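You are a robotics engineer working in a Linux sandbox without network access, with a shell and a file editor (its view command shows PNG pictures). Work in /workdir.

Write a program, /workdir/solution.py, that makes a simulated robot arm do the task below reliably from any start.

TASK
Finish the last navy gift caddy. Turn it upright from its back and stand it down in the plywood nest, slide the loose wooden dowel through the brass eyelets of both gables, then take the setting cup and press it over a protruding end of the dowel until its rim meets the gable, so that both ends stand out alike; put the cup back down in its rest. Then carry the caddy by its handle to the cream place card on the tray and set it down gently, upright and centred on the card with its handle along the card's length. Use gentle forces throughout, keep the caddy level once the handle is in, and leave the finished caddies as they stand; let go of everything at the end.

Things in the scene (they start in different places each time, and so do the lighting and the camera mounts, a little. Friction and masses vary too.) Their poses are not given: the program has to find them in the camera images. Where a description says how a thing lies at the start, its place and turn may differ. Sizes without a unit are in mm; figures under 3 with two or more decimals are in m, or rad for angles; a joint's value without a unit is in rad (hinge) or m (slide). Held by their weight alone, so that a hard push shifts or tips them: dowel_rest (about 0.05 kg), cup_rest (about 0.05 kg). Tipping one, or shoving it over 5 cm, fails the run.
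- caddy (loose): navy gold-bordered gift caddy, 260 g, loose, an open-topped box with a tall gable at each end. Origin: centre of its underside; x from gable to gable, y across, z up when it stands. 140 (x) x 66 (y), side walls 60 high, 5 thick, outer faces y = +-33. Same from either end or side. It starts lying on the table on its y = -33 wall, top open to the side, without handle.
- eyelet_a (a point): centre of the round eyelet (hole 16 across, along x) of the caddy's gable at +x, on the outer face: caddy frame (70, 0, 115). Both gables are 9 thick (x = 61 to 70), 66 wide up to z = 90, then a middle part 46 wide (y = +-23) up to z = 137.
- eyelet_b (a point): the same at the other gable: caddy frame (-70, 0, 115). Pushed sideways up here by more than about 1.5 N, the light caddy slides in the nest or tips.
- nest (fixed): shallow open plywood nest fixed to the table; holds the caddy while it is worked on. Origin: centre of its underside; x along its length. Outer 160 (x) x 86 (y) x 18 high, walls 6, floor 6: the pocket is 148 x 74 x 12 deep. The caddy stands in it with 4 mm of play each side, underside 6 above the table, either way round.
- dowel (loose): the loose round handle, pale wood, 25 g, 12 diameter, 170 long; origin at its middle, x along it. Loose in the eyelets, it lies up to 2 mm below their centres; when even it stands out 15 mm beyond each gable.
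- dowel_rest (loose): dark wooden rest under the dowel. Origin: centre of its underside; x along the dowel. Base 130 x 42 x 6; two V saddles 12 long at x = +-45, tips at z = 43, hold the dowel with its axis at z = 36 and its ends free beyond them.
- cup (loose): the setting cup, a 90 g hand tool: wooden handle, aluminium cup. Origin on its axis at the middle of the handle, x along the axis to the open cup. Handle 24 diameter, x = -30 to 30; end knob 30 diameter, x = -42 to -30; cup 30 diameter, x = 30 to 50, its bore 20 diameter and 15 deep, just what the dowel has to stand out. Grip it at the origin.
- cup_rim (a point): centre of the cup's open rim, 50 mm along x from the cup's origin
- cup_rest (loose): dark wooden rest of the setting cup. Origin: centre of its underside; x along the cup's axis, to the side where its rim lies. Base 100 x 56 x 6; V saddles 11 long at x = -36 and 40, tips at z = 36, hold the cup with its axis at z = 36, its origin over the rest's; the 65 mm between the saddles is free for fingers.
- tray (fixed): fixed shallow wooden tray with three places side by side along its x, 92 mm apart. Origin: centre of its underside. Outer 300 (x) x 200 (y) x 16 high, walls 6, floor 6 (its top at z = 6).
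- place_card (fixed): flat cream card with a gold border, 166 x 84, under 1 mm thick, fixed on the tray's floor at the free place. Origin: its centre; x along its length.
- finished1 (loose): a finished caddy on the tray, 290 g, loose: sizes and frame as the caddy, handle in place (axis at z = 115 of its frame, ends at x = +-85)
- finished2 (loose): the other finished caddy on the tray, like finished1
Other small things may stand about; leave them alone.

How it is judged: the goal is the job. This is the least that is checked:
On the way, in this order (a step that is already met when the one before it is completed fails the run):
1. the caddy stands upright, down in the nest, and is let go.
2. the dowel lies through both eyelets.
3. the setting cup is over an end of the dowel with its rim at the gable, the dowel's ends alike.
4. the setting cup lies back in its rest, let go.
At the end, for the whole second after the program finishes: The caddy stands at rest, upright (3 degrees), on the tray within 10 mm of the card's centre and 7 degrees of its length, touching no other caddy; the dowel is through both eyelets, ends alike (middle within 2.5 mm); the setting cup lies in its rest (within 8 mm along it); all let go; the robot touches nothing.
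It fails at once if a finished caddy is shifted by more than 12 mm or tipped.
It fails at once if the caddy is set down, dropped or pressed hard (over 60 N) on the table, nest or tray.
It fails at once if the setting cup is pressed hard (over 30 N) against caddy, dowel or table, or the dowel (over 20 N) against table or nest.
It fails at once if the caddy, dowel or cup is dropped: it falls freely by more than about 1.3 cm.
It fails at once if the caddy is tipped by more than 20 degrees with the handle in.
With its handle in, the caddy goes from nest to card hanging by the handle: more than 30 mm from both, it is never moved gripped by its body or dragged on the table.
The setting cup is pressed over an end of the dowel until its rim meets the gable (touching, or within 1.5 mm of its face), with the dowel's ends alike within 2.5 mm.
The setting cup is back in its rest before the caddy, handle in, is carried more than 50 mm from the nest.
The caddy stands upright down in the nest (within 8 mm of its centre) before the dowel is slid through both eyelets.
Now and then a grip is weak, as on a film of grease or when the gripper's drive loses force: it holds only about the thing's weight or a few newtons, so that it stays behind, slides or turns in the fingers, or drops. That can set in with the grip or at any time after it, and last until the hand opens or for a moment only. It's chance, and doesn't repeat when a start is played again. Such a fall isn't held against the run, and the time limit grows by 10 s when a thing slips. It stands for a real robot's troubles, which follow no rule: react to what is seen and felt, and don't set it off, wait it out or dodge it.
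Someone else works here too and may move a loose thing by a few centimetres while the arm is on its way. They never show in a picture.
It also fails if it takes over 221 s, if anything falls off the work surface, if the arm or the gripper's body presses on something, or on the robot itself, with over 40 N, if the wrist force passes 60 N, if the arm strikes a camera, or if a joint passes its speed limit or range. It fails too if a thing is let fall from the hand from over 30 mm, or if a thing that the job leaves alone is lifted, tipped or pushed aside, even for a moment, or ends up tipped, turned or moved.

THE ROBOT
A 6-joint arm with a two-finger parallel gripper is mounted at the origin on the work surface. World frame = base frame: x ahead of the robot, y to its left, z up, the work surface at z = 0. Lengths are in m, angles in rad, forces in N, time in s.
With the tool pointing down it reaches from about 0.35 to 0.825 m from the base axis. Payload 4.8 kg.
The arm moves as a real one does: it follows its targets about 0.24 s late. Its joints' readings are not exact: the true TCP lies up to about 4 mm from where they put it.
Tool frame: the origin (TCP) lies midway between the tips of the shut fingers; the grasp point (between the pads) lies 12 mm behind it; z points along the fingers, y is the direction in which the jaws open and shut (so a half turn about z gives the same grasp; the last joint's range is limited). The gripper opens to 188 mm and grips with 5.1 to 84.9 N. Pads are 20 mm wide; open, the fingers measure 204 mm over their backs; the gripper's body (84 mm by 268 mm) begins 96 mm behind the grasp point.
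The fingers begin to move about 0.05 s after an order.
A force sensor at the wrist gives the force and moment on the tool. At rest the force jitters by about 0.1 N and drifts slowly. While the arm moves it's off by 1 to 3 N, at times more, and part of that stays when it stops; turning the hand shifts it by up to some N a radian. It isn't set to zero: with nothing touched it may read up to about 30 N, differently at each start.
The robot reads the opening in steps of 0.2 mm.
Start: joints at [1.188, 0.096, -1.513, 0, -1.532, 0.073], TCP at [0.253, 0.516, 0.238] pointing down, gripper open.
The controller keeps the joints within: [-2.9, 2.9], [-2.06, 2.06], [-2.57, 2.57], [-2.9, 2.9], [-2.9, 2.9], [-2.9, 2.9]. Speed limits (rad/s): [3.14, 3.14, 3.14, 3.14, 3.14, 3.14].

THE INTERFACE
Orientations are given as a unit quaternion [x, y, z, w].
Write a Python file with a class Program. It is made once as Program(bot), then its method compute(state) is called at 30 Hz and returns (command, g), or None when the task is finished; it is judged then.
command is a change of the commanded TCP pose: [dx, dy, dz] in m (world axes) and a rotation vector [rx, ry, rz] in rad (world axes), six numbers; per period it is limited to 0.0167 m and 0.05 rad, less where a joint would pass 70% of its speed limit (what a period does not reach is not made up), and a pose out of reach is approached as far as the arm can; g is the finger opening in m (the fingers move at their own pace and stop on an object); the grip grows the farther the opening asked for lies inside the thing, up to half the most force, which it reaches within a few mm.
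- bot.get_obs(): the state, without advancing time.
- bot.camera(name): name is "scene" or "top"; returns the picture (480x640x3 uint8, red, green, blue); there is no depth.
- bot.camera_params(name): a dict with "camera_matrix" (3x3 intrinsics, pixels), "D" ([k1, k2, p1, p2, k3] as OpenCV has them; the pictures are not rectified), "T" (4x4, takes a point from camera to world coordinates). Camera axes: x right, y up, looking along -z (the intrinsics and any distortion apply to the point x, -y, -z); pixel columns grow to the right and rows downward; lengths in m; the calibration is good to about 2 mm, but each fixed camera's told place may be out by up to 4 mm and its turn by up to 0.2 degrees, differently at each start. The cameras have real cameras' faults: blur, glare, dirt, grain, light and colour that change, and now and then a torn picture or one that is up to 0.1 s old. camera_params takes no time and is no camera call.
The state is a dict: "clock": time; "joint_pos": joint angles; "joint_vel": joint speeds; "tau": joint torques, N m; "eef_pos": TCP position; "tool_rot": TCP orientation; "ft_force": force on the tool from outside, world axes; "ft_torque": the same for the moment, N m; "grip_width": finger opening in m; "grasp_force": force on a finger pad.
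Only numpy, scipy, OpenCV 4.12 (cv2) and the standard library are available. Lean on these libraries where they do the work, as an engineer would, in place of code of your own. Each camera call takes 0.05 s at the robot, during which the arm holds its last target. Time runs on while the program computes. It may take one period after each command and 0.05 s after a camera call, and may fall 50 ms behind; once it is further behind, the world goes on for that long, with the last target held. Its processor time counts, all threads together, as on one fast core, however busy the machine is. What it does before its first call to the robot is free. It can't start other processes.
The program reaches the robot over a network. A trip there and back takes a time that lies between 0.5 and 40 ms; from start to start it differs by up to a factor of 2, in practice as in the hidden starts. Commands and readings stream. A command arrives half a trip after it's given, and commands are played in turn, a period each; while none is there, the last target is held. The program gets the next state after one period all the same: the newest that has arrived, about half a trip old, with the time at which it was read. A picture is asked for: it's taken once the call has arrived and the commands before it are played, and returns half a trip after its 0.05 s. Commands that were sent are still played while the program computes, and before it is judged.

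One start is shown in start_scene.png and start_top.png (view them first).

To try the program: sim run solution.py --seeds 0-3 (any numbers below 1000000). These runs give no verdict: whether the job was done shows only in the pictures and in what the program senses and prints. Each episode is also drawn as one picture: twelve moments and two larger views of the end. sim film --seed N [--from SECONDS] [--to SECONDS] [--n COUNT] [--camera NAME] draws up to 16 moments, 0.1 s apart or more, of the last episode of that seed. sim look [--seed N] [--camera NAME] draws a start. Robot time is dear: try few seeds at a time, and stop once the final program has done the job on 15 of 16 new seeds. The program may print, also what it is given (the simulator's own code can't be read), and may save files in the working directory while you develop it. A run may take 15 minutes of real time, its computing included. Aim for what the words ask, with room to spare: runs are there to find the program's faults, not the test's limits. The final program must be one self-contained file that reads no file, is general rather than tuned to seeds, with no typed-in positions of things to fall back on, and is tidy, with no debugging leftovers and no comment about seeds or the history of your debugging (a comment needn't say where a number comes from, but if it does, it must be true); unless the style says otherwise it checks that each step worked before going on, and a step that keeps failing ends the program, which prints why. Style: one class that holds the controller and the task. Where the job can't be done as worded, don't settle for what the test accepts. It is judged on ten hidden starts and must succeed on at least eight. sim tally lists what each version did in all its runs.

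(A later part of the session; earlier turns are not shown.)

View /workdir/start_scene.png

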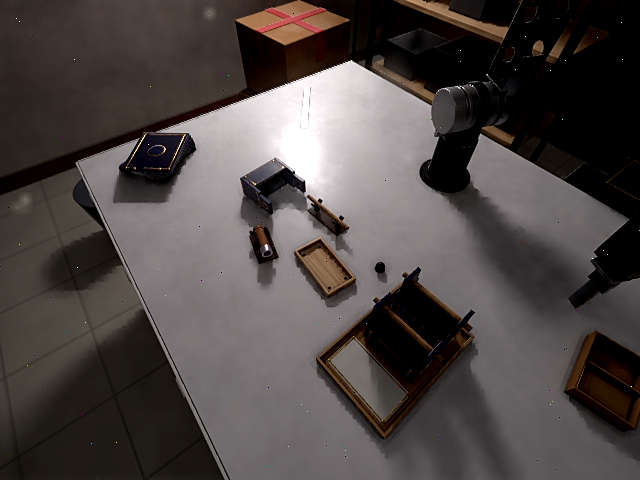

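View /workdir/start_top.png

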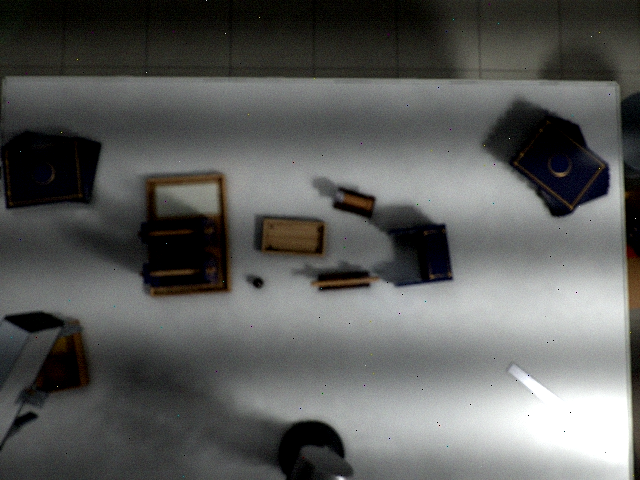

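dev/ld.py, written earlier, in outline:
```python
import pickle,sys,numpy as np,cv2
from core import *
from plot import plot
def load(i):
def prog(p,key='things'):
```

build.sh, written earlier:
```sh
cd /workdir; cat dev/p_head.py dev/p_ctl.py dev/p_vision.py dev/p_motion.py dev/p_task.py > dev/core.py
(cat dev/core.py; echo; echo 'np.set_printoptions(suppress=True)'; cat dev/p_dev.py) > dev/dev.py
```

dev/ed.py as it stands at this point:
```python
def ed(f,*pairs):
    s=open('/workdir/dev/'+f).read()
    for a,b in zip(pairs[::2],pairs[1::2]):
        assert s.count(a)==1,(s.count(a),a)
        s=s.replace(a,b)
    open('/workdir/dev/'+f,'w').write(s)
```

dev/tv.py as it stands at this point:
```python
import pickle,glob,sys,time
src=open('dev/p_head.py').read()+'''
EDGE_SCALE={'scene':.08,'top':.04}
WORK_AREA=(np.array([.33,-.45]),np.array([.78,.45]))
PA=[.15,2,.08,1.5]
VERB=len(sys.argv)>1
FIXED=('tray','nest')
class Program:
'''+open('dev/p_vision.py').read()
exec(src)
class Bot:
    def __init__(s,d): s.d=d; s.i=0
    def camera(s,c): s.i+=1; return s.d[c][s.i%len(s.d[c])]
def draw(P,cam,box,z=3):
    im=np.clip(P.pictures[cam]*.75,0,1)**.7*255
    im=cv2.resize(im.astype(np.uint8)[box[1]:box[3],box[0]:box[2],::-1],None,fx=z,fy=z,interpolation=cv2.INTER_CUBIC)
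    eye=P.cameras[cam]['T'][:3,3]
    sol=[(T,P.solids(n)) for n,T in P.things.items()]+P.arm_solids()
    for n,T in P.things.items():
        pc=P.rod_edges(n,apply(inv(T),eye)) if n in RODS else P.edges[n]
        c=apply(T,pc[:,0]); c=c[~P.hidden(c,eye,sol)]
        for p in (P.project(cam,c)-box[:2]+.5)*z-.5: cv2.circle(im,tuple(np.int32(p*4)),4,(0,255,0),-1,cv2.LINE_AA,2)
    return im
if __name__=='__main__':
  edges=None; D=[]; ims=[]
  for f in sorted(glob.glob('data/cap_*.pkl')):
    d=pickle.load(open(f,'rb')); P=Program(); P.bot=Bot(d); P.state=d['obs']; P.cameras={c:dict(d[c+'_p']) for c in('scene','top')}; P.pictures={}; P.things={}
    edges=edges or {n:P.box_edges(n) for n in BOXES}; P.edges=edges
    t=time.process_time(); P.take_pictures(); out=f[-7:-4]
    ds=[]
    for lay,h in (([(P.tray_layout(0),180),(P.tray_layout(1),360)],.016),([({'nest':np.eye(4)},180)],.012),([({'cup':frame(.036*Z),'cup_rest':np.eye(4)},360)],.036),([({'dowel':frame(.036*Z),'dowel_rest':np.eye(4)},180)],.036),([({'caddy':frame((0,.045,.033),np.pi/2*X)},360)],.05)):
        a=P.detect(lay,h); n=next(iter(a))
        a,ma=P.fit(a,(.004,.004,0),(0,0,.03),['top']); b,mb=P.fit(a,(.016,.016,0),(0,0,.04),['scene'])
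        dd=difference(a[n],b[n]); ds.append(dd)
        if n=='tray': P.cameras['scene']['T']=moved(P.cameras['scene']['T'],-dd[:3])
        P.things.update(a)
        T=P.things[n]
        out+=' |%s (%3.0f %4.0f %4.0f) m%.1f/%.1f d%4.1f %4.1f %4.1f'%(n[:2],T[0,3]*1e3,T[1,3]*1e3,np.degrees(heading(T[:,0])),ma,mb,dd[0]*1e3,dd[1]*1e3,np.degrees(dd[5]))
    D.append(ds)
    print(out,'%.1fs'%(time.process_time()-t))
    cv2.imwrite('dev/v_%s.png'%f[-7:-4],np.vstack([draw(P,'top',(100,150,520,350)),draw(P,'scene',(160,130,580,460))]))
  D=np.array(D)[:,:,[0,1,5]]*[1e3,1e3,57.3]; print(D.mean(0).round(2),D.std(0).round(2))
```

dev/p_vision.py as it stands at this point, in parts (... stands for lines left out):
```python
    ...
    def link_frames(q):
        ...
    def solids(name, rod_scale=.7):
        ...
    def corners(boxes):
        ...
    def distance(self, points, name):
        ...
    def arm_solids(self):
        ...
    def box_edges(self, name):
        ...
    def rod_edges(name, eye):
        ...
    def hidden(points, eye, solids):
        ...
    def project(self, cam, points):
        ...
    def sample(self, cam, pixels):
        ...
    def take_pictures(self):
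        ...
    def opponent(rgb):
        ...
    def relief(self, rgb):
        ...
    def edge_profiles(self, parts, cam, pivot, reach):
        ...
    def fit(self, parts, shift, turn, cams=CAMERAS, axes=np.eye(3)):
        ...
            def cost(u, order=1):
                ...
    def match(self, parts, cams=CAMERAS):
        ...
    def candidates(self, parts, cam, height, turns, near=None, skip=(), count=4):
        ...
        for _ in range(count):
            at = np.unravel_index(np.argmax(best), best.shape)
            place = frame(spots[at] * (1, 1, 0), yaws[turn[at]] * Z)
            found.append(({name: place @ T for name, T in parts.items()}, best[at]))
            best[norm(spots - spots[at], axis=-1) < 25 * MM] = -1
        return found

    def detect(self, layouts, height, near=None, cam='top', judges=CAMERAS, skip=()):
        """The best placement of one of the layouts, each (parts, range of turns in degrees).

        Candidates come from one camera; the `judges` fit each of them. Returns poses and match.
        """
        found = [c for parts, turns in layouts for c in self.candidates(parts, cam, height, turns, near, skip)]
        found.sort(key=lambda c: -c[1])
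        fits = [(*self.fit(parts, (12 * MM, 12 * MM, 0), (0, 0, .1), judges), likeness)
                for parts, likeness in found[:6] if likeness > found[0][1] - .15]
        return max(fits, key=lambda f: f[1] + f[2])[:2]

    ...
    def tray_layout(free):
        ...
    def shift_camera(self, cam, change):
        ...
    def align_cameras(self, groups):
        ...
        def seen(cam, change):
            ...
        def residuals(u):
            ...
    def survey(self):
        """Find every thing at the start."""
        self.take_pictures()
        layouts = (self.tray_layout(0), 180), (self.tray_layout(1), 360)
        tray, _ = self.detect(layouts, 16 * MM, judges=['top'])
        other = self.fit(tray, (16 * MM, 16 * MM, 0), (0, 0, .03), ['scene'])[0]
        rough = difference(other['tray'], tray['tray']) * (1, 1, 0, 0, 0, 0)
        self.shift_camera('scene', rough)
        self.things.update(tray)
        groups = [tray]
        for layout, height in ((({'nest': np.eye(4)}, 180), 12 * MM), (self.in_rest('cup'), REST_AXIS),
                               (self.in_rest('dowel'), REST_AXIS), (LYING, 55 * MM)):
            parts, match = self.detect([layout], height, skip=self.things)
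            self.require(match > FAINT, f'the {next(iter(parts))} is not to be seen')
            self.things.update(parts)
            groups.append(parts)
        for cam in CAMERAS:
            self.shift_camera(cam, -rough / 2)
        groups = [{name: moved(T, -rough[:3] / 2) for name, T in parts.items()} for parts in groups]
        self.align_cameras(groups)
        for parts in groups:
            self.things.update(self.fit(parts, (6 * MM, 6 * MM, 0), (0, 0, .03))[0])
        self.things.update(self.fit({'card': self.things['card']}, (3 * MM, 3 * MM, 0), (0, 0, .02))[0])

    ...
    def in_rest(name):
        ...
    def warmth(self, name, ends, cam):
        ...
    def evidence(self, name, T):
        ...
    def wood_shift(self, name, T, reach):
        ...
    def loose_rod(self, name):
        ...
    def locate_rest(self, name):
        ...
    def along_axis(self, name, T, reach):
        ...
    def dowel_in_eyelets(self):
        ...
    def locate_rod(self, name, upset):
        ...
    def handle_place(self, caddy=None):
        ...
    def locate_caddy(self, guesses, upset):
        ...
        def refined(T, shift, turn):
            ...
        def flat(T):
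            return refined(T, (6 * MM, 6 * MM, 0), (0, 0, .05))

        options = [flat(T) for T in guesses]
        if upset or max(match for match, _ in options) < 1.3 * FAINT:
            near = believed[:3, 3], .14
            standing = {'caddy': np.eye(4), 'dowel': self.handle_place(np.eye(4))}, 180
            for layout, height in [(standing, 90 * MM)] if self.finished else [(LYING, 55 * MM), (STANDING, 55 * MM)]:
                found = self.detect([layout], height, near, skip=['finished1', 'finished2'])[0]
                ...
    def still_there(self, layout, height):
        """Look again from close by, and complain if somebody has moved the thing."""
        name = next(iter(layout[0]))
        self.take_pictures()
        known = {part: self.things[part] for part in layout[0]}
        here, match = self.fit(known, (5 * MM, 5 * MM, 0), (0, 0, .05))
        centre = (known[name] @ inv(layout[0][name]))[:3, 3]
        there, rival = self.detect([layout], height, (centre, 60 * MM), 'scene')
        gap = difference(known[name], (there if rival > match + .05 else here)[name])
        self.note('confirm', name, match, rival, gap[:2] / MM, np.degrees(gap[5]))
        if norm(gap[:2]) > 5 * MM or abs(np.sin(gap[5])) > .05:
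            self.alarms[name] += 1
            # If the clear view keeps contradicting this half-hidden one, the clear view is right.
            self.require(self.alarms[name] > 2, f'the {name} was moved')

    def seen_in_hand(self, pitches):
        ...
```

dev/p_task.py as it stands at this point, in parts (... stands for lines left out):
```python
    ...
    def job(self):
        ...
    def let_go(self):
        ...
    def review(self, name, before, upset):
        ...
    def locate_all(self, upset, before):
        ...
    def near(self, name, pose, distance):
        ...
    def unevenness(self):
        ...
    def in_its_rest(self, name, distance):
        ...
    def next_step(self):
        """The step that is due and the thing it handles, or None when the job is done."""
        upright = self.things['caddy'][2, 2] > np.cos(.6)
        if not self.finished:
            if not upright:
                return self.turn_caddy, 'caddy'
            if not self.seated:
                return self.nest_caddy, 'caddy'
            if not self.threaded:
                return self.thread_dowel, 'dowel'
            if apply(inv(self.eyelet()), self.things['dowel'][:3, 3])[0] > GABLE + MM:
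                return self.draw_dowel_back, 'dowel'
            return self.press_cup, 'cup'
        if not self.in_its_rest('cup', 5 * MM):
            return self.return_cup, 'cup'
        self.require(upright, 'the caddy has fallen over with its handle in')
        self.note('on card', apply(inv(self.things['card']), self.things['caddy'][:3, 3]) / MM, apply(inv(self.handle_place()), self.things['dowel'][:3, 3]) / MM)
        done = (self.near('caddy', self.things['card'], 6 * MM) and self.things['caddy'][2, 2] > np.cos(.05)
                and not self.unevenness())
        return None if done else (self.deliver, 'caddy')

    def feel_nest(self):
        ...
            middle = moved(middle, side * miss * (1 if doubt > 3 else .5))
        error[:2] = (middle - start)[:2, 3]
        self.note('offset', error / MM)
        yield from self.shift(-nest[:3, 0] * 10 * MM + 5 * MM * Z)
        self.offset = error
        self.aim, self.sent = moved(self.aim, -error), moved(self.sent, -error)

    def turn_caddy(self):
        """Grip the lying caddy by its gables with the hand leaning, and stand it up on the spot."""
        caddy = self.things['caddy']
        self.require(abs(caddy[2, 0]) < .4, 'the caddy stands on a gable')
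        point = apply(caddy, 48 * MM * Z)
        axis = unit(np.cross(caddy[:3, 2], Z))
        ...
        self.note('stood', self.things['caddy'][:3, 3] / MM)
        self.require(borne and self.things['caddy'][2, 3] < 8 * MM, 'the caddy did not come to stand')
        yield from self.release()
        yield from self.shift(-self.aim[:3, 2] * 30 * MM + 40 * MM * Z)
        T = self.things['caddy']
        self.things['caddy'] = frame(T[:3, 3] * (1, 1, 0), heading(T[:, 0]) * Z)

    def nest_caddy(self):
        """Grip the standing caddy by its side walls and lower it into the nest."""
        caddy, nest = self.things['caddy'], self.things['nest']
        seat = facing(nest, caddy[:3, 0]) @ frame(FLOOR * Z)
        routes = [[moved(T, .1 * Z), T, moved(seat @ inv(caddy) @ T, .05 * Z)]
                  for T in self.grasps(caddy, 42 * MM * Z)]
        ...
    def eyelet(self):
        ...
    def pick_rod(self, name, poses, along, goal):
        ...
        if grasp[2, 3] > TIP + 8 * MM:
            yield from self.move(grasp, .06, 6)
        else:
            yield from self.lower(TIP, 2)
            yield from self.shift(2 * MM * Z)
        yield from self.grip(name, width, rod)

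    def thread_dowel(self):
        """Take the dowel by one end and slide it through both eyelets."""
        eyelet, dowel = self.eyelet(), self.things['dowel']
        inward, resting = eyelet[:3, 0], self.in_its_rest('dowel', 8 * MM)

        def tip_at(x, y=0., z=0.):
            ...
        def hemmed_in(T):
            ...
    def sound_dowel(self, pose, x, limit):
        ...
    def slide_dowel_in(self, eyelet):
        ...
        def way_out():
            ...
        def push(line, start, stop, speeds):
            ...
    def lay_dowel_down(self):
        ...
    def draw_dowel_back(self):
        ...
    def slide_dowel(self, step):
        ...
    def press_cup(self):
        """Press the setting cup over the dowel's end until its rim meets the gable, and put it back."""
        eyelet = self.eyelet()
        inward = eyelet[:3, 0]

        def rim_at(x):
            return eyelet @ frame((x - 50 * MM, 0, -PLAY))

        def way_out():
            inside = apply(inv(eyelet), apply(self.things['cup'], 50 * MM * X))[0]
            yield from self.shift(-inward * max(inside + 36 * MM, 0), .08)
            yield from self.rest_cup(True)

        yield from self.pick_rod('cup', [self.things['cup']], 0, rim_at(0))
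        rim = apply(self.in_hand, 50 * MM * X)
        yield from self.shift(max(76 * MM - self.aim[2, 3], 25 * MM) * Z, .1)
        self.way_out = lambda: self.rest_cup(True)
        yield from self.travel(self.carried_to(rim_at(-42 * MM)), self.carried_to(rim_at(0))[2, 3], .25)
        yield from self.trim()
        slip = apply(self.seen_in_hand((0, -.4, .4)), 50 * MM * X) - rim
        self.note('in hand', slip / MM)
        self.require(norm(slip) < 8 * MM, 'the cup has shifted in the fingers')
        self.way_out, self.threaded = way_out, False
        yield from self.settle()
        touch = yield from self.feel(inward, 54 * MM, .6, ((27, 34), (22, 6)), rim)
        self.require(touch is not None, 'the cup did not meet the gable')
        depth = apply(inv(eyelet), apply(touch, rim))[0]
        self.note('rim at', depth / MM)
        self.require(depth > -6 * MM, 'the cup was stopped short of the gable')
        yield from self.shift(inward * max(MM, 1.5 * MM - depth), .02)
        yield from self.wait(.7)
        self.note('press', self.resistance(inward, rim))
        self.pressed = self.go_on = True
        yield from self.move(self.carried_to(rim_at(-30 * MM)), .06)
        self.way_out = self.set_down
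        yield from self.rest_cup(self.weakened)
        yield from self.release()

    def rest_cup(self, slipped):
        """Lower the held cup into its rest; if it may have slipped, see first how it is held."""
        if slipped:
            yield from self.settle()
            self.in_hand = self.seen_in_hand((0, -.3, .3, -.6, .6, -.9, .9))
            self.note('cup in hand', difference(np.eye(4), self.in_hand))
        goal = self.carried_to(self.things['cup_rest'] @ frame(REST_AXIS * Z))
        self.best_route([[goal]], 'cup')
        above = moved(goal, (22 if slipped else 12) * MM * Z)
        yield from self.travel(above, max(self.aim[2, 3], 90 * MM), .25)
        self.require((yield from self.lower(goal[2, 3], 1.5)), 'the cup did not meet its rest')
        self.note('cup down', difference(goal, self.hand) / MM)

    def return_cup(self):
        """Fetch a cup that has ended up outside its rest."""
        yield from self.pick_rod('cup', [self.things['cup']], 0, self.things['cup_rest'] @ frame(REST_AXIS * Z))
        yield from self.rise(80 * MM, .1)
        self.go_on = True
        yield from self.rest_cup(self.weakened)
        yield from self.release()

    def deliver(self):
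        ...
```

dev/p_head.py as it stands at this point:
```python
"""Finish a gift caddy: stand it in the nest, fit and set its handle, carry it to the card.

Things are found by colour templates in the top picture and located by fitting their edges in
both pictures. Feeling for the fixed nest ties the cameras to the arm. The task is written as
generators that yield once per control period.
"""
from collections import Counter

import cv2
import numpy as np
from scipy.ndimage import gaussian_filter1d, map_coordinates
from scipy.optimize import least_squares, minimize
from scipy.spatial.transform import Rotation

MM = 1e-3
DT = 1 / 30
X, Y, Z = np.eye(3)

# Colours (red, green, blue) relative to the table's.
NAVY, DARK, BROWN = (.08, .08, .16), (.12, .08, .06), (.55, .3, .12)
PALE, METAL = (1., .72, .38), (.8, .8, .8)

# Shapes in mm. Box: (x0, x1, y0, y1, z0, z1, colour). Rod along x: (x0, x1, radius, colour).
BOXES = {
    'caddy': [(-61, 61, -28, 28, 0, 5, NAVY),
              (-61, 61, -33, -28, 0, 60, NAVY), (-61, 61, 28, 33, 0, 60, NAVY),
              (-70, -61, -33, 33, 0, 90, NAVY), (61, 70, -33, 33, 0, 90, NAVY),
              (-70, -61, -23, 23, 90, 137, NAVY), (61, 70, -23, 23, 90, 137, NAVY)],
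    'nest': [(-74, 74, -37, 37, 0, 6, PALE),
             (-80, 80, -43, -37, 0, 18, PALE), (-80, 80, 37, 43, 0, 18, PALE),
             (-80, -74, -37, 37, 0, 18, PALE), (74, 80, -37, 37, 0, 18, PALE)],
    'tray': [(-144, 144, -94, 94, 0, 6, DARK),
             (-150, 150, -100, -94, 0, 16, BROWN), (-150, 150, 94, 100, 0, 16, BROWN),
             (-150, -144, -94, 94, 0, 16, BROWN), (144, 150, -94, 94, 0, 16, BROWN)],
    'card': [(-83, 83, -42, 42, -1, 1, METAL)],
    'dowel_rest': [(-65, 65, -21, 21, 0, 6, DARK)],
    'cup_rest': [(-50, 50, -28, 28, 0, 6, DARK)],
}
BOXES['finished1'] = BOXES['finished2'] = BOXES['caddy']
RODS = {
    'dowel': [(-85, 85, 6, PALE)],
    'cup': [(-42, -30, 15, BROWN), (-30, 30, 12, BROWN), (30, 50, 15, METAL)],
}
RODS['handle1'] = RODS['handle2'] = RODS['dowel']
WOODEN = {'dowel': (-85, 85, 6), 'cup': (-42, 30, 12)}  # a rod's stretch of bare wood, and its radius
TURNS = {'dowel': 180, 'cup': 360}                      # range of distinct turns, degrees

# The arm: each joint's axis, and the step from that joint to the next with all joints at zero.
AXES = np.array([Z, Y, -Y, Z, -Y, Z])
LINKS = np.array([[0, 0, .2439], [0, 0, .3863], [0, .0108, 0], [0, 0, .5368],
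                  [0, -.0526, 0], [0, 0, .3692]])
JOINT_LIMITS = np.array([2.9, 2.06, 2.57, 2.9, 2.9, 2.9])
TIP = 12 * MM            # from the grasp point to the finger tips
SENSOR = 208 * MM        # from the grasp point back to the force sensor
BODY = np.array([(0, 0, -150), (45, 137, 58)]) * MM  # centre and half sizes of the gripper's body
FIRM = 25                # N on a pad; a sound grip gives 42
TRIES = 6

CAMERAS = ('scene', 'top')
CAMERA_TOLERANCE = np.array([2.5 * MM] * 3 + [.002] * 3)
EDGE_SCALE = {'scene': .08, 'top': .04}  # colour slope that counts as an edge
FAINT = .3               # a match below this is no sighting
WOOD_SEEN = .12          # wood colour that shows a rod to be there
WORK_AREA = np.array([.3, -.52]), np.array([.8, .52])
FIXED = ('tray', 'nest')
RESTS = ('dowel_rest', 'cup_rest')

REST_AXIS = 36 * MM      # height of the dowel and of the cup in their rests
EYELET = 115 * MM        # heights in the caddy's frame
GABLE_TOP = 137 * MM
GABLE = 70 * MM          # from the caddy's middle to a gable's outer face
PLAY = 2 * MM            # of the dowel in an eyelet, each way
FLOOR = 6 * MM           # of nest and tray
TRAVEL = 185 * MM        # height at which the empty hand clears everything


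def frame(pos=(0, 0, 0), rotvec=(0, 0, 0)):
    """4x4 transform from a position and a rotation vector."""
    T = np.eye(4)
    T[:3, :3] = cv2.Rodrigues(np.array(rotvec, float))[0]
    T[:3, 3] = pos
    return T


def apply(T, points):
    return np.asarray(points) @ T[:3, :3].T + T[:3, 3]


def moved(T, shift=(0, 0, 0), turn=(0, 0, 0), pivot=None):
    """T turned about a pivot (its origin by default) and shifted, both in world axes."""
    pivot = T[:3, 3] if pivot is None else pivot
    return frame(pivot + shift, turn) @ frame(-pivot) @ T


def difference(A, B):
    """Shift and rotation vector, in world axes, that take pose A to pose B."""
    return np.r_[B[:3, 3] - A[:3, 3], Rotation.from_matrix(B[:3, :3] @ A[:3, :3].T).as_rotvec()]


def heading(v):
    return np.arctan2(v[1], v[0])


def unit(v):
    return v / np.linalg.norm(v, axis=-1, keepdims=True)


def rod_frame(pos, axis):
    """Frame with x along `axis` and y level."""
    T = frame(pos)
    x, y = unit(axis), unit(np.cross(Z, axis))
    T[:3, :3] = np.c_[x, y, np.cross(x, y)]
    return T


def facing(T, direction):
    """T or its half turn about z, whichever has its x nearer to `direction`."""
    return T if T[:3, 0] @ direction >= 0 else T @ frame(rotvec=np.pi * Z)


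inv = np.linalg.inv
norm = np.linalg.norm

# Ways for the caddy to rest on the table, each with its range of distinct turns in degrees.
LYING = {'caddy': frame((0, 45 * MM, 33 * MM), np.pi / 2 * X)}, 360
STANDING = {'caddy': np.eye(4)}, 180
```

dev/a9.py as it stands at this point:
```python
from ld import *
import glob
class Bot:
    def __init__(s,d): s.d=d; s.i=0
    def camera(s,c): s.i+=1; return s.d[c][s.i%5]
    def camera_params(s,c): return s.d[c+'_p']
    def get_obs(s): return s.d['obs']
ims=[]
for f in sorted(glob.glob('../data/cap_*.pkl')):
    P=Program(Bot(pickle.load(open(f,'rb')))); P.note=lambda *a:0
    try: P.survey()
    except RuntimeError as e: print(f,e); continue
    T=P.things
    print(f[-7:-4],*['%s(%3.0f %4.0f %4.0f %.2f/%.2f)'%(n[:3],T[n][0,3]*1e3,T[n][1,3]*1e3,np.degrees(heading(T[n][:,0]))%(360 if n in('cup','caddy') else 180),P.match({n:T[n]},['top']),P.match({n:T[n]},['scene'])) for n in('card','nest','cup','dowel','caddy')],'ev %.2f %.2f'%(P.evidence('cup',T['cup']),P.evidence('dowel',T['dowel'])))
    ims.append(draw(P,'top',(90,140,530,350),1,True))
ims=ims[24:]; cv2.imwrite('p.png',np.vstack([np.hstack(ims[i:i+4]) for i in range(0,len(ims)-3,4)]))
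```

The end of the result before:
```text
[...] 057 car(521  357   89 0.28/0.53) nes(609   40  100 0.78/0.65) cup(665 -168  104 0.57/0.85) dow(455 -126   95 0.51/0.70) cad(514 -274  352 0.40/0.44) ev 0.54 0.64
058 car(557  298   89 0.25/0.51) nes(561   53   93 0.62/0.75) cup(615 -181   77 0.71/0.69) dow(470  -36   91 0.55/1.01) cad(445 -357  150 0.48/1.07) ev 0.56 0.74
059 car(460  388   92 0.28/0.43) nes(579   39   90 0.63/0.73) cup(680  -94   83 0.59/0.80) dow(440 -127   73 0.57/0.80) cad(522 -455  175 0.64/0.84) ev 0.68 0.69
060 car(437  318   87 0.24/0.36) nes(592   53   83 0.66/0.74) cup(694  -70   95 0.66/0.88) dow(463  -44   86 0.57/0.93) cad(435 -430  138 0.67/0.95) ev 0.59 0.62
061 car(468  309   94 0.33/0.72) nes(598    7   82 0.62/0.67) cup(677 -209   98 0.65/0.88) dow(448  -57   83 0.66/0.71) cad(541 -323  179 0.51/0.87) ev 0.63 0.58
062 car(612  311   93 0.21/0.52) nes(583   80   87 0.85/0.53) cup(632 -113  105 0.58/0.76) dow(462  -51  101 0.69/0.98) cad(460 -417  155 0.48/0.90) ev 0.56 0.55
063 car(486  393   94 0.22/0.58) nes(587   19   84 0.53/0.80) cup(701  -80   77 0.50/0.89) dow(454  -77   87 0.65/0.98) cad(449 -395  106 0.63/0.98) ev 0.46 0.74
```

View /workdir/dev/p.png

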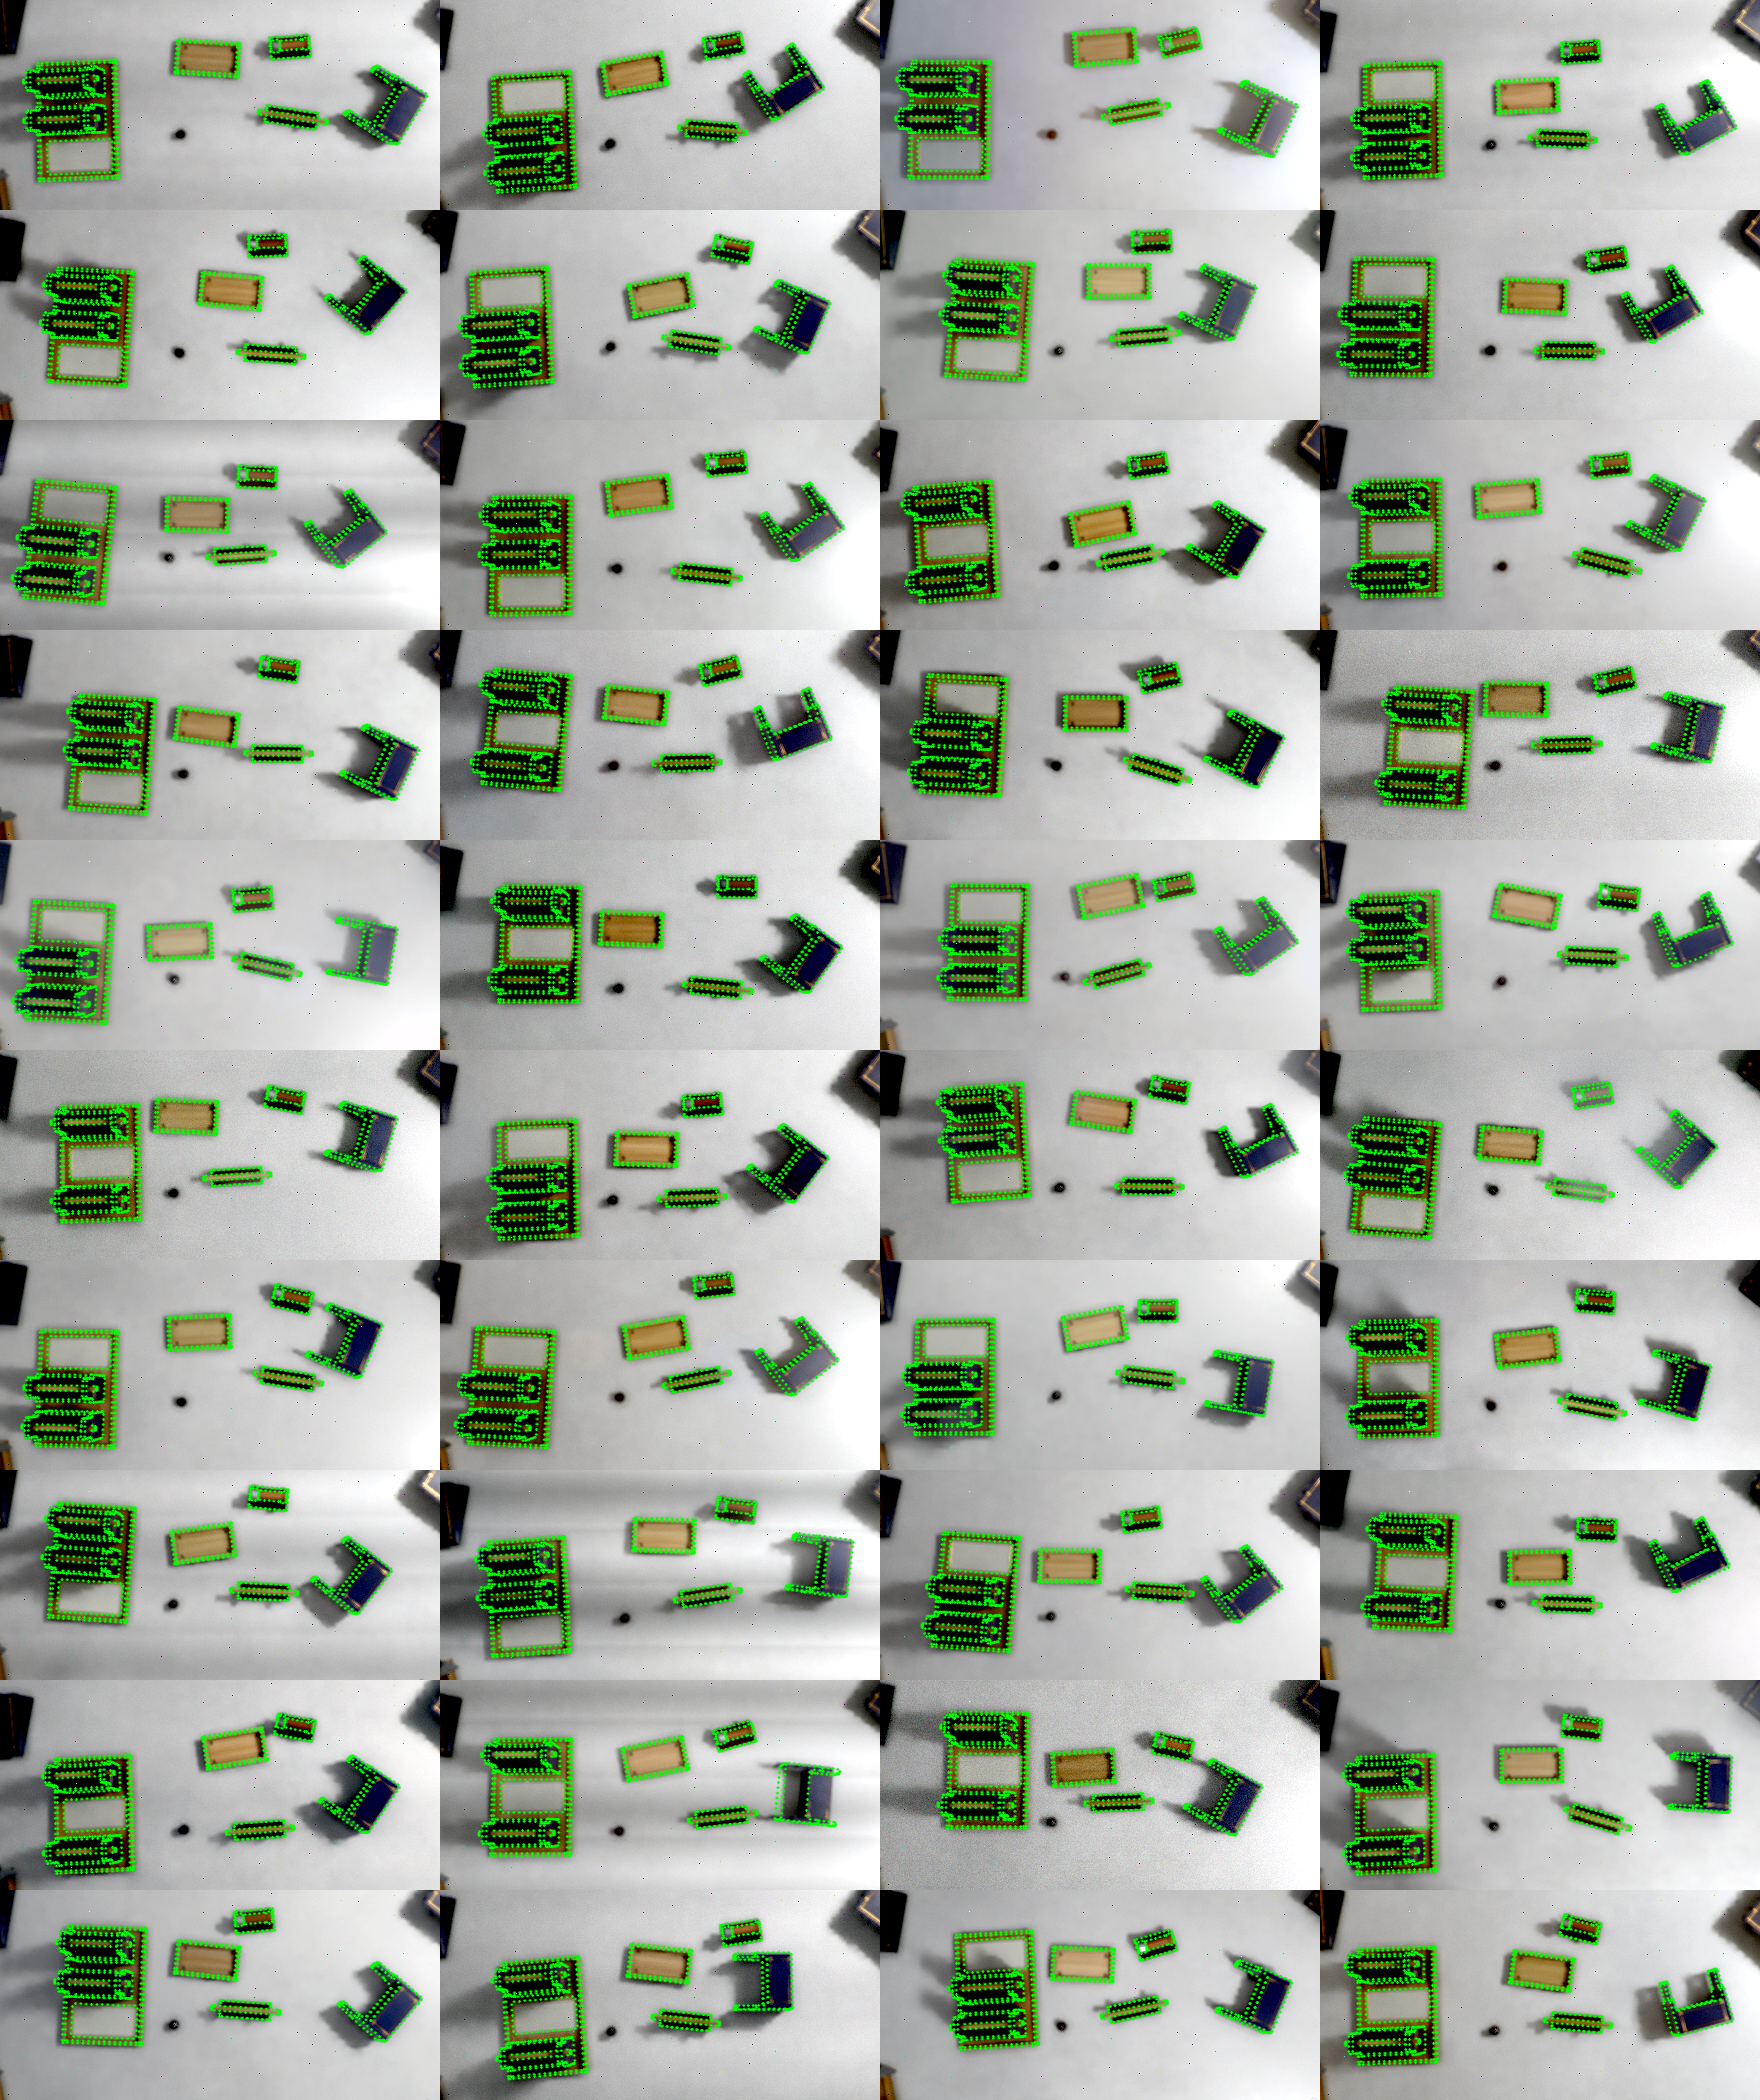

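```bash
cd /workdir; python3 - <<'E'
import sys; sys.path.insert(0,'/workdir/dev')
from ed import ed
ed('p_vision.py',
"near=None, cam='top', judges=CAMERAS, skip=()):","near=None, scouts=('top',), judges=CAMERAS, skip=()):",
"Candidates come from one camera; the `judges` fit each of them. Returns poses and match.","Candidates come from the `scouts`' pictures and are fitted in the `judges`'.\n        Returns the poses and their match.",
'''        found = [c for parts, turns in layouts for c in self.candidates(parts, cam, height, turns, near, skip)]
        found.sort(key=lambda c: -c[1])
        fits = [(*self.fit(parts, (12 * MM, 12 * MM, 0), (0, 0, .1), judges), likeness)
                for parts, likeness in found[:6] if likeness > found[0][1] - .15]
        return max(fits, key=lambda f: f[1] + f[2])[:2]
''','''        fits = []
        for cam in scouts:
            found = [c for parts, turns in layouts for c in self.candidates(parts, cam, height, turns, near, skip)]
            found.sort(key=lambda c: -c[1])
            fits += [(*self.fit(parts, (12 * MM, 12 * MM, 0), (0, 0, .1), judges), likeness - found[0][1])
                     for parts, likeness in found[:6] if likeness > found[0][1] - .15]
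        return max(fits, key=lambda f: f[1] + f[2])[:2]
''',
"(centre, 60 * MM), 'scene')","(centre, 60 * MM), ['scene'])",
"self.detect([layout], height, near, skip=","self.detect([layout], height, near, CAMERAS, skip=",
'''            parts, match = self.detect([layout], height, skip=self.things)
''','''            parts, match = self.detect([layout], height, skip=self.things)
            if layout is LYING:  # dark like its own shadow: take a second, closer look
                near = apply(parts['caddy'], 65 * MM * Z), .1
                parts, match = self.detect([layout], height, near, CAMERAS, skip=self.things)
''')
ed('p_task.py',
"        yield from self.travel(self.carried_to(rim_at(-42 * MM)), self.carried_to(rim_at(0))[2, 3], .25)\n","        yield from self.carry_cup(self.carried_to(rim_at(-42 * MM)))\n",
"        yield from self.shift(max(76 * MM - self.aim[2, 3], 25 * MM) * Z, .1)\n","        yield from self.rise(CUP_WAY, .1)\n",
'''        above = moved(goal, (22 if slipped else 12) * MM * Z)
        yield from self.travel(above, max(self.aim[2, 3], 90 * MM), .25)
''','''        yield from self.rise(CUP_WAY, .1)
        yield from self.carry_cup(moved(goal, (CUP_WAY - REST_AXIS) * Z))
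        yield from self.move(moved(goal, (22 if slipped else 12) * MM * Z), .1)
''',
"        yield from self.rise(80 * MM, .1)\n","        yield from self.rise(CUP_WAY, .1)\n",
"    def rest_cup(",'''    def carry_cup(self, goal):
        """Take the hand to `goal`, crossing sideways only well in front of the caddy's end."""
        eyelet = self.eyelet()
        here, there = (apply(inv(eyelet), T[:3, 3]) for T in (self.aim, goal))
        if here[0] > -70 * MM and abs(here[1]) < 65 * MM:
            yield from self.rise(TRAVEL)
        line = min(here[0], there[0], -92 * MM)
        for T in (moved(self.aim, eyelet[:3, 0] * (min(here[0], -92 * MM) - here[0])),
                  moved(goal, eyelet[:3, 0] * (min(there[0], -92 * MM) - there[0])), goal):
            if norm(difference(self.aim, T)) > MM / 10:
                yield from self.move(T, .25)

    def rest_cup(''',
"        line = min(here[0], there[0], -92 * MM)\n        for T in (moved(self.aim, eyelet[:3, 0] * (min(here[0], -92 * MM) - here[0])),\n                  moved(goal, eyelet[:3, 0] * (min(there[0], -92 * MM) - there[0])), goal):",
"        clear = -92 * MM\n        for T in (moved(self.aim, eyelet[:3, 0] * min(clear - here[0], 0)),\n                  moved(goal, eyelet[:3, 0] * min(clear - there[0], 0)), goal):",
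"self.move(self.carried_to(rim_at(-30 * MM)), .06)","self.move(self.carried_to(rim_at(-42 * MM)), .08)")
ed('p_head.py',"TRAVEL = 185","CUP_WAY = 76 * MM        # height at which the cup clears the rests\nTRAVEL = 185")
E
sh dev/build.sh; cd dev; cat > a10.py <<'E'
from ld import *
import glob,time
class Bot:
    def __init__(s,d): s.d=d; s.i=0
    def camera(s,c): s.i+=1; return s.d[c][s.i%5]
    def camera_params(s,c): return s.d[c+'_p']
    def get_obs(s): return s.d['obs']
lookstate=min(load('67705')[1],key=lambda p:abs(p['state']['clock']-41))['state']
for f in sorted(glob.glob('../data/cap_*.pkl')):
    P=Program(Bot(pickle.load(open(f,'rb')))); out=[]
    P.note=lambda *a: out.append('room %.0f'%a[1]) if a[0]=='way' else 0
    t=time.process_time(); P.survey(); t=time.process_time()-t; T=P.things
    out.append('%.1fs cad %.0f %.2f'%(t,np.degrees(heading(T['caddy'][:,0]))%360,P.match({'caddy':T['caddy']})))
    P.state=lookstate; br=P.best_route
    def spy(routes,target):
        r=br(routes,target); q=P.joints_along(r)
        out.append('%s lean%.0f m%.2f'%(target[:3],np.degrees(np.arccos(min(1,-r[-1][2,2]))),(JOINT_LIMITS-abs(q)).min())); return r
    P.best_route=spy
    for step in('feel_nest','turn_caddy','nest_caddy','thread_dowel','press_cup','deliver'):
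        if step=='nest_caddy': c=T['caddy']; T['caddy']=frame(apply(c,.048*Z)*(1,1,0),heading(c[:,0])*Z)
        if step=='thread_dowel': T['caddy']=T['nest']@frame(FLOOR*Z)
        try: next(getattr(P,step)())
        except RuntimeError as e: out.append('!!!'+str(e))
    print(f[-7:-4],' | '.join(out), 'cup', (apply(inv(P.eyelet()),T['cup'][:3,3])*1e3).round()[:2])
E
OMP_NUM_THREADS=1 python3 a10.py
```

```text
000 3.9s cad 108 0.78 | nes lean0 m0.35 | cad lean45 m0.41 | cad lean0 m0.42 | room 24 | dow lean0 m0.37 | cup lean0 m0.43 | cad lean0 m0.39 cup [-124.  -69.]
001 4.1s cad 159 0.72 | nes lean0 m0.34 | cad lean45 m0.40 | cad lean0 m0.42 | room 30 | dow lean0 m0.37 | cup lean0 m0.43 | cad lean0 m0.38 cup [-106. -154.]
002 3.3s cad 178 0.77 | nes lean0 m0.36 | cad lean45 m0.40 | cad lean0 m0.41 | room 0 | dow lean0 m0.38 | cup lean0 m0.42 | cad lean0 m0.40 cup [-151.  -45.]
003 4.1s cad 121 0.74 | nes lean0 m0.36 | cad lean45 m0.41 | cad lean0 m0.29 | room 32 | dow lean0 m0.37 | cup lean0 m0.43 | cad lean0 m0.40 cup [-100. -100.]
004 3.8s cad 115 0.81 | nes lean0 m0.35 | cad lean45 m0.41 | cad lean0 m0.43 | room 41 | dow lean0 m0.37 | cup lean0 m0.43 | cad lean0 m0.38 cup [ -99. -147.]
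005 3.6s cad 128 0.71 | nes lean0 m0.35 | cad lean45 m0.39 | cad lean0 m0.40 | room 37 | dow lean0 m0.36 | cup lean0 m0.43 | cad lean0 m0.39 cup [-110. -122.]
006 3.7s cad 144 0.79 | nes lean0 m0.38 | cad lean45 m0.39 | cad lean0 m0.40 | room 6 | dow lean0 m0.37 | cup lean0 m0.44 | cad lean0 m0.42 cup [-136.  -25.]
007 3.6s cad 133 0.74 | nes lean0 m0.35 | cad lean45 m0.40 | cad lean0 m0.42 | room 31 | dow lean0 m0.36 | cup lean0 m0.43 | cad lean0 m0.39 cup [-125.  -92.]
008 4.4s cad 159 0.79 | nes lean0 m0.34 | cad lean45 m0.39 | cad lean0 m0.40 | room 33 | dow lean0 m0.36 | cup lean0 m0.44 | cad lean0 m0.38 cup [-167. -145.]
009 3.9s cad 157 0.81 | nes lean0 m0.37 | cad lean45 m0.41 | cad lean0 m0.42 | room 5 | dow lean0 m0.37 | cup lean0 m0.43 | cad lean0 m0.40 cup [-134.   -6.]
010 3.6s cad 122 0.78 | nes lean0 m0.35 | cad lean45 m0.42 | cad lean0 m0.43 | room 29 | dow lean0 m0.37 | cup lean0 m0.45 | cad lean0 m0.39 cup [-214.  -92.]
011 3.7s cad 133 0.67 | nes lean0 m0.37 | cad lean45 m0.39 | cad lean0 m0.40 | room 37 | dow lean20 m0.38 | cup lean0 m0.44 | cad lean0 m0.41 cup [-97. -99.]
012 4.3s cad 122 0.86 | nes lean0 m0.33 | cad lean45 m0.40 | cad lean0 m0.41 | room 0 | dow lean0 m0.37 | cup lean0 m0.44 | cad lean0 m0.36 cup [-198. -216.]
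013 3.8s cad 130 0.73 | nes lean0 m0.36 | cad lean45 m0.41 | cad lean0 m0.42 | room 0 | dow lean0 m0.39 | cup lean0 m0.42 | cad lean0 m0.39 cup [-127. -100.]
014 4.2s cad 171 0.73 | nes lean0 m0.35 | cad lean45 m0.39 | cad lean0 m0.40 | room 30 | dow lean0 m0.36 | cup lean0 m0.44 | cad lean0 m0.39 cup [-217.  -80.]
015 3.7s cad 108 0.74 | nes lean0 m0.34 | cad lean45 m0.40 | cad lean0 m0.41 | room 33 | dow lean0 m0.36 | cup lean0 m0.43 | cad lean0 m0.38 cup [ -62. -165.]
016 4.0s cad 136 0.63 | nes lean0 m0.37 | cad lean45 m0.39 | cad lean0 m0.40 | room 34 | dow lean0 m0.36 | cup lean0 m0.44 | cad lean0 m0.40 cup [-96. -74.]
017 3.7s cad 126 0.76 | nes lean0 m0.35 | cad lean45 m0.39 | cad lean0 m0.41 | room 38 | dow lean0 m0.37 | cup lean0 m0.44 | cad lean0 m0.38 cup [ -83. -146.]
018 3.5s cad 109 0.84 | nes lean0 m0.37 | cad lean45 m0.40 | cad lean0 m0.39 | room 0 | dow lean0 m0.38 | cup lean0 m0.43 | cad lean0 m0.40 cup [-161.  -33.]
019 3.6s cad 117 0.77 | nes lean0 m0.34 | cad lean45 m0.40 | cad lean0 m0.25 | room 30 | dow lean0 m0.37 | cup lean0 m0.42 | cad lean0 m0.37 cup [-154. -114.]
020 3.9s cad 137 0.74 | nes lean0 m0.35 | cad lean45 m0.39 | cad lean0 m0.40 | room 35 | dow lean0 m0.36 | cup lean0 m0.44 | cad lean0 m0.38 cup [ -84. -122.]
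021 3.7s cad 167 0.72 | nes lean0 m0.34 | cad lean45 m0.41 | cad lean0 m0.42 | room 31 | dow lean0 m0.36 | cup lean0 m0.44 | cad lean0 m0.38 cup [-207.  -81.]
022 3.4s cad 114 0.70 | nes lean0 m0.36 | cad lean45 m0.41 | cad lean0 m0.42 | room 32 | dow lean0 m0.37 | cup lean0 m0.43 | cad lean0 m0.40 cup [ -79. -110.]
023 4.1s cad 121 0.73 | nes lean0 m0.37 | cad lean45 m0.39 | cad lean0 m0.33 | room 20 | dow lean0 m0.37 | cup lean0 m0.43 | cad lean0 m0.40 cup [-175.  -74.]
024 3.7s cad 148 0.84 | nes lean0 m0.37 | cad lean45 m0.40 | cad lean0 m0.42 | room 0 | dow lean0 m0.38 | cup lean0 m0.43 | cad lean0 m0.40 cup [-139.  -43.]
025 3.8s cad 121 0.76 | nes lean0 m0.36 | cad lean45 m0.41 | cad lean0 m0.33 | room 24 | dow lean0 m0.37 | cup lean0 m0.44 | cad lean0 m0.40 cup [-173.  -31.]
026 4.2s cad 152 0.79 | nes lean0 m0.38 | cad lean45 m0.39 | cad lean0 m0.41 | room 0 | dow lean0 m0.38 | cup lean0 m0.44 | cad lean0 m0.42 cup [-124.   -0.]
027 3.7s cad 117 0.78 | nes lean0 m0.35 | cad lean45 m0.40 | cad lean0 m0.41 | room 39 | dow lean0 m0.36 | cup lean0 m0.43 | cad lean0 m0.38 cup [ -76. -111.]
028 3.8s cad 136 0.76 | nes lean0 m0.36 | cad lean45 m0.41 | cad lean0 m0.43 | room 58 | dow lean0 m0.36 | cup lean20 m0.45 | cad lean0 m0.40 cup [ -15. -130.]
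029 3.6s cad 155 0.79 | nes lean0 m0.36 | cad lean45 m0.40 | cad lean0 m0.41 | room 30 | dow lean0 m0.36 | cup lean0 m0.44 | cad lean0 m0.39 cup [-139.  -84.]
030 3.6s cad 156 0.83 | nes lean0 m0.37 | cad lean45 m0.40 | cad lean0 m0.41 | room 36 | dow lean0 m0.38 | cup lean20 m0.45 | cad lean0 m0.41 cup [ -16. -105.]
031 3.6s cad 121 0.73 | nes lean0 m0.35 | cad lean45 m0.40 | cad lean0 m0.33 | room 35 | dow lean0 m0.36 | cup lean0 m0.43 | cad lean0 m0.39 cup [-111. -103.]
032 4.1s cad 129 0.69 | nes lean0 m0.34 | cad lean45 m0.39 | cad lean0 m0.41 | room 37 | dow lean0 m0.36 | cup lean0 m0.42 | cad lean0 m0.38 cup [ -84. -102.]
033 3.6s cad 126 0.77 | nes lean0 m0.36 | cad lean45 m0.41 | cad lean0 m0.42 | room 34 | dow lean0 m0.36 | cup lean0 m0.44 | cad lean0 m0.40 cup [-164.  -53.]
034 4.3s cad 146 0.74 | nes lean0 m0.35 | cad lean45 m0.39 | cad lean0 m0.40 | room 33 | dow lean0 m0.37 | cup lean0 m0.44 | cad lean0 m0.38 cup [ -80. -129.]
035 3.9s cad 152 0.79 | nes lean0 m0.36 | cad lean45 m0.40 | cad lean0 m0.42 | room 31 | dow lean0 m0.36 | cup lean0 m0.44 | cad lean0 m0.39 cup [-201.  -66.]
036 4.0s cad 153 0.77 | nes lean0 m0.35 | cad lean45 m0.39 | cad lean0 m0.40 | room 15 | dow lean0 m0.38 | cup lean0 m0.44 | cad lean0 m0.38 cup [-100. -176.]
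037 3.8s cad 111 0.72 | nes lean0 m0.36 | cad lean45 m0.40 | cad lean0 m0.41 | room 35 | dow lean0 m0.36 | cup lean0 m0.44 | cad lean0 m0.39 cup [-138. -115.]
038 3.9s cad 153 0.88 | nes lean0 m0.35 | cad lean45 m0.39 | cad lean0 m0.40 | room 30 | dow lean0 m0.36 | cup lean0 m0.43 | cad lean0 m0.39 cup [-93. -94.]
039 4.2s cad 164 0.82 | nes lean0 m0.36 | cad lean45 m0.40 | cad lean0 m0.42 | room 5 | dow lean0 m0.37 | cup lean0 m0.43 | cad lean0 m0.39 cup [-182.  -52.]
040 4.2s cad 167 0.75 | nes lean0 m0.33 | cad lean45 m0.39 | cad lean0 m0.41 | room 8 | dow lean0 m0.36 | cup lean0 m0.41 | cad lean0 m0.37 cup [-120. -102.]
041 4.1s cad 142 0.76 | nes lean0 m0.35 | cad lean45 m0.40 | cad lean0 m0.41 | room 32 | dow lean0 m0.36 | cup lean0 m0.44 | cad lean0 m0.39 cup [-199. -124.]
042 3.8s cad 123 0.76 | nes lean0 m0.38 | cad lean45 m0.40 | cad lean0 m0.41 | room 0 | dow lean0 m0.36 | cup lean0 m0.43 | cad lean0 m0.41 cup [-97.   7.]
043 3.7s cad 111 0.73 | nes lean0 m0.37 | cad lean45 m0.41 | cad lean0 m0.42 | room 7 | dow lean0 m0.38 | cup lean0 m0.43 | cad lean0 m0.40 cup [-157.  -67.]
044 4.4s cad 161 0.81 | nes lean0 m0.37 | cad lean45 m0.42 | cad lean0 m0.43 | room 28 | dow lean0 m0.37 | cup lean0 m0.43 | cad lean0 m0.40 cup [-187.  -57.]
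045 3.8s cad 140 0.74 | nes lean0 m0.35 | cad lean45 m0.39 | cad lean0 m0.41 | room 34 | dow lean0 m0.36 | cup lean0 m0.43 | cad lean0 m0.38 cup [ -73. -121.]
046 3.5s cad 115 0.74 | nes lean0 m0.37 | cad lean45 m0.41 | cad lean0 m0.32 | room 32 | dow lean0 m0.36 | cup lean0 m0.44 | cad lean0 m0.41 cup [-95. -85.]
047 3.9s cad 137 0.58 | nes lean0 m0.34 | cad lean45 m0.40 | cad lean0 m0.42 | room 31 | dow lean0 m0.36 | cup lean0 m0.43 | cad lean0 m0.38 cup [-135. -152.]
048 3.6s cad 156 0.79 | nes lean0 m0.36 | cad lean45 m0.41 | cad lean0 m0.42 | room 21 | dow lean0 m0.38 | cup lean0 m0.44 | cad lean0 m0.40 cup [-174.  -76.]
049 3.9s cad 126 0.80 | nes lean0 m0.36 | cad lean45 m0.40 | cad lean0 m0.41 | room 37 | dow lean0 m0.37 | cup lean0 m0.44 | cad lean0 m0.39 cup [-101. -109.]
050 3.2s cad 169 0.78 | nes lean0 m0.37 | cad lean45 m0.38 | cad lean0 m0.40 | room 0 | dow lean0 m0.37 | cup lean0 m0.42 | cad lean0 m0.40 cup [-102.  -16.]
051 3.8s cad 163 0.74 | nes lean0 m0.36 | cad lean45 m0.39 | cad lean0 m0.40 | room 31 | dow lean0 m0.36 | cup lean0 m0.44 | cad lean0 m0.39 cup [-121. -103.]
052 3.7s cad 141 0.67 | nes lean0 m0.36 | cad lean45 m0.39 | cad lean0 m0.40 | room 36 | dow lean0 m0.37 | cup lean0 m0.44 | cad lean0 m0.39 cup [-117.  -95.]
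053 4.0s cad 170 0.73 | nes lean0 m0.38 | cad lean45 m0.42 | cad lean0 m0.43 | room 28 | dow lean0 m0.38 | cup lean0 m0.45 | cad lean0 m0.41 cup [-116.  -74.]
054 3.7s cad 129 0.71 | nes lean0 m0.35 | cad lean45 m0.40 | cad lean0 m0.41 | room 17 | dow lean0 m0.39 | cup lean0 m0.43 | cad lean0 m0.38 cup [-118. -127.]
055 4.1s cad 116 0.86 | nes lean0 m0.34 | cad lean45 m0.41 | cad lean0 m0.36 | room 32 | dow lean0 m0.36 | cup lean0 m0.41 | cad lean0 m0.38 cup [-81. -96.]
056 3.9s cad 144 0.77 | nes lean0 m0.38 | cad lean45 m0.40 | cad lean0 m0.41 | room 20 | dow lean0 m0.36 | cup lean0 m0.44 | cad lean0 m0.42 cup [-97. -31.]
057 4.1s cad 173 0.72 | nes lean0 m0.37 | cad lean45 m0.40 | cad lean0 m0.41 | room 2 | dow lean0 m0.38 | cup lean0 m0.44 | cad lean0 m0.40 cup [-145.  -19.]
058 4.4s cad 150 0.77 | nes lean0 m0.35 | cad lean45 m0.39 | cad lean0 m0.40 | room 0 | dow lean0 m0.37 | cup lean0 m0.42 | cad lean0 m0.39 cup [-167.  -40.]
059 4.0s cad 175 0.74 | nes lean0 m0.36 | cad lean45 m0.42 | cad lean0 m0.43 | room 42 | dow lean0 m0.37 | cup lean0 m0.43 | cad lean0 m0.39 cup [ -63. -100.]
060 3.9s cad 138 0.81 | nes lean0 m0.36 | cad lean45 m0.40 | cad lean0 m0.41 | room 42 | dow lean0 m0.37 | cup lean0 m0.43 | cad lean0 m0.40 cup [ -40. -115.]
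061 4.3s cad 179 0.69 | nes lean0 m0.37 | cad lean45 m0.40 | cad lean0 m0.41 | room 35 | dow lean0 m0.36 | cup lean0 m0.44 | cad lean0 m0.40 cup [-134. -107.]
062 3.6s cad 155 0.68 | nes lean0 m0.36 | cad lean45 m0.40 | cad lean0 m0.41 | room 3 | dow lean0 m0.37 | cup lean0 m0.42 | cad lean0 m0.39 cup [-120.  -60.]
063 4.4s cad 106 0.80 | nes lean0 m0.36 | cad lean45 m0.40 | cad lean0 m0.42 | room 32 | dow lean0 m0.37 | !!!the arm cannot reach the cup | cad lean0 m0.40 cup [ -16. -125.]
```

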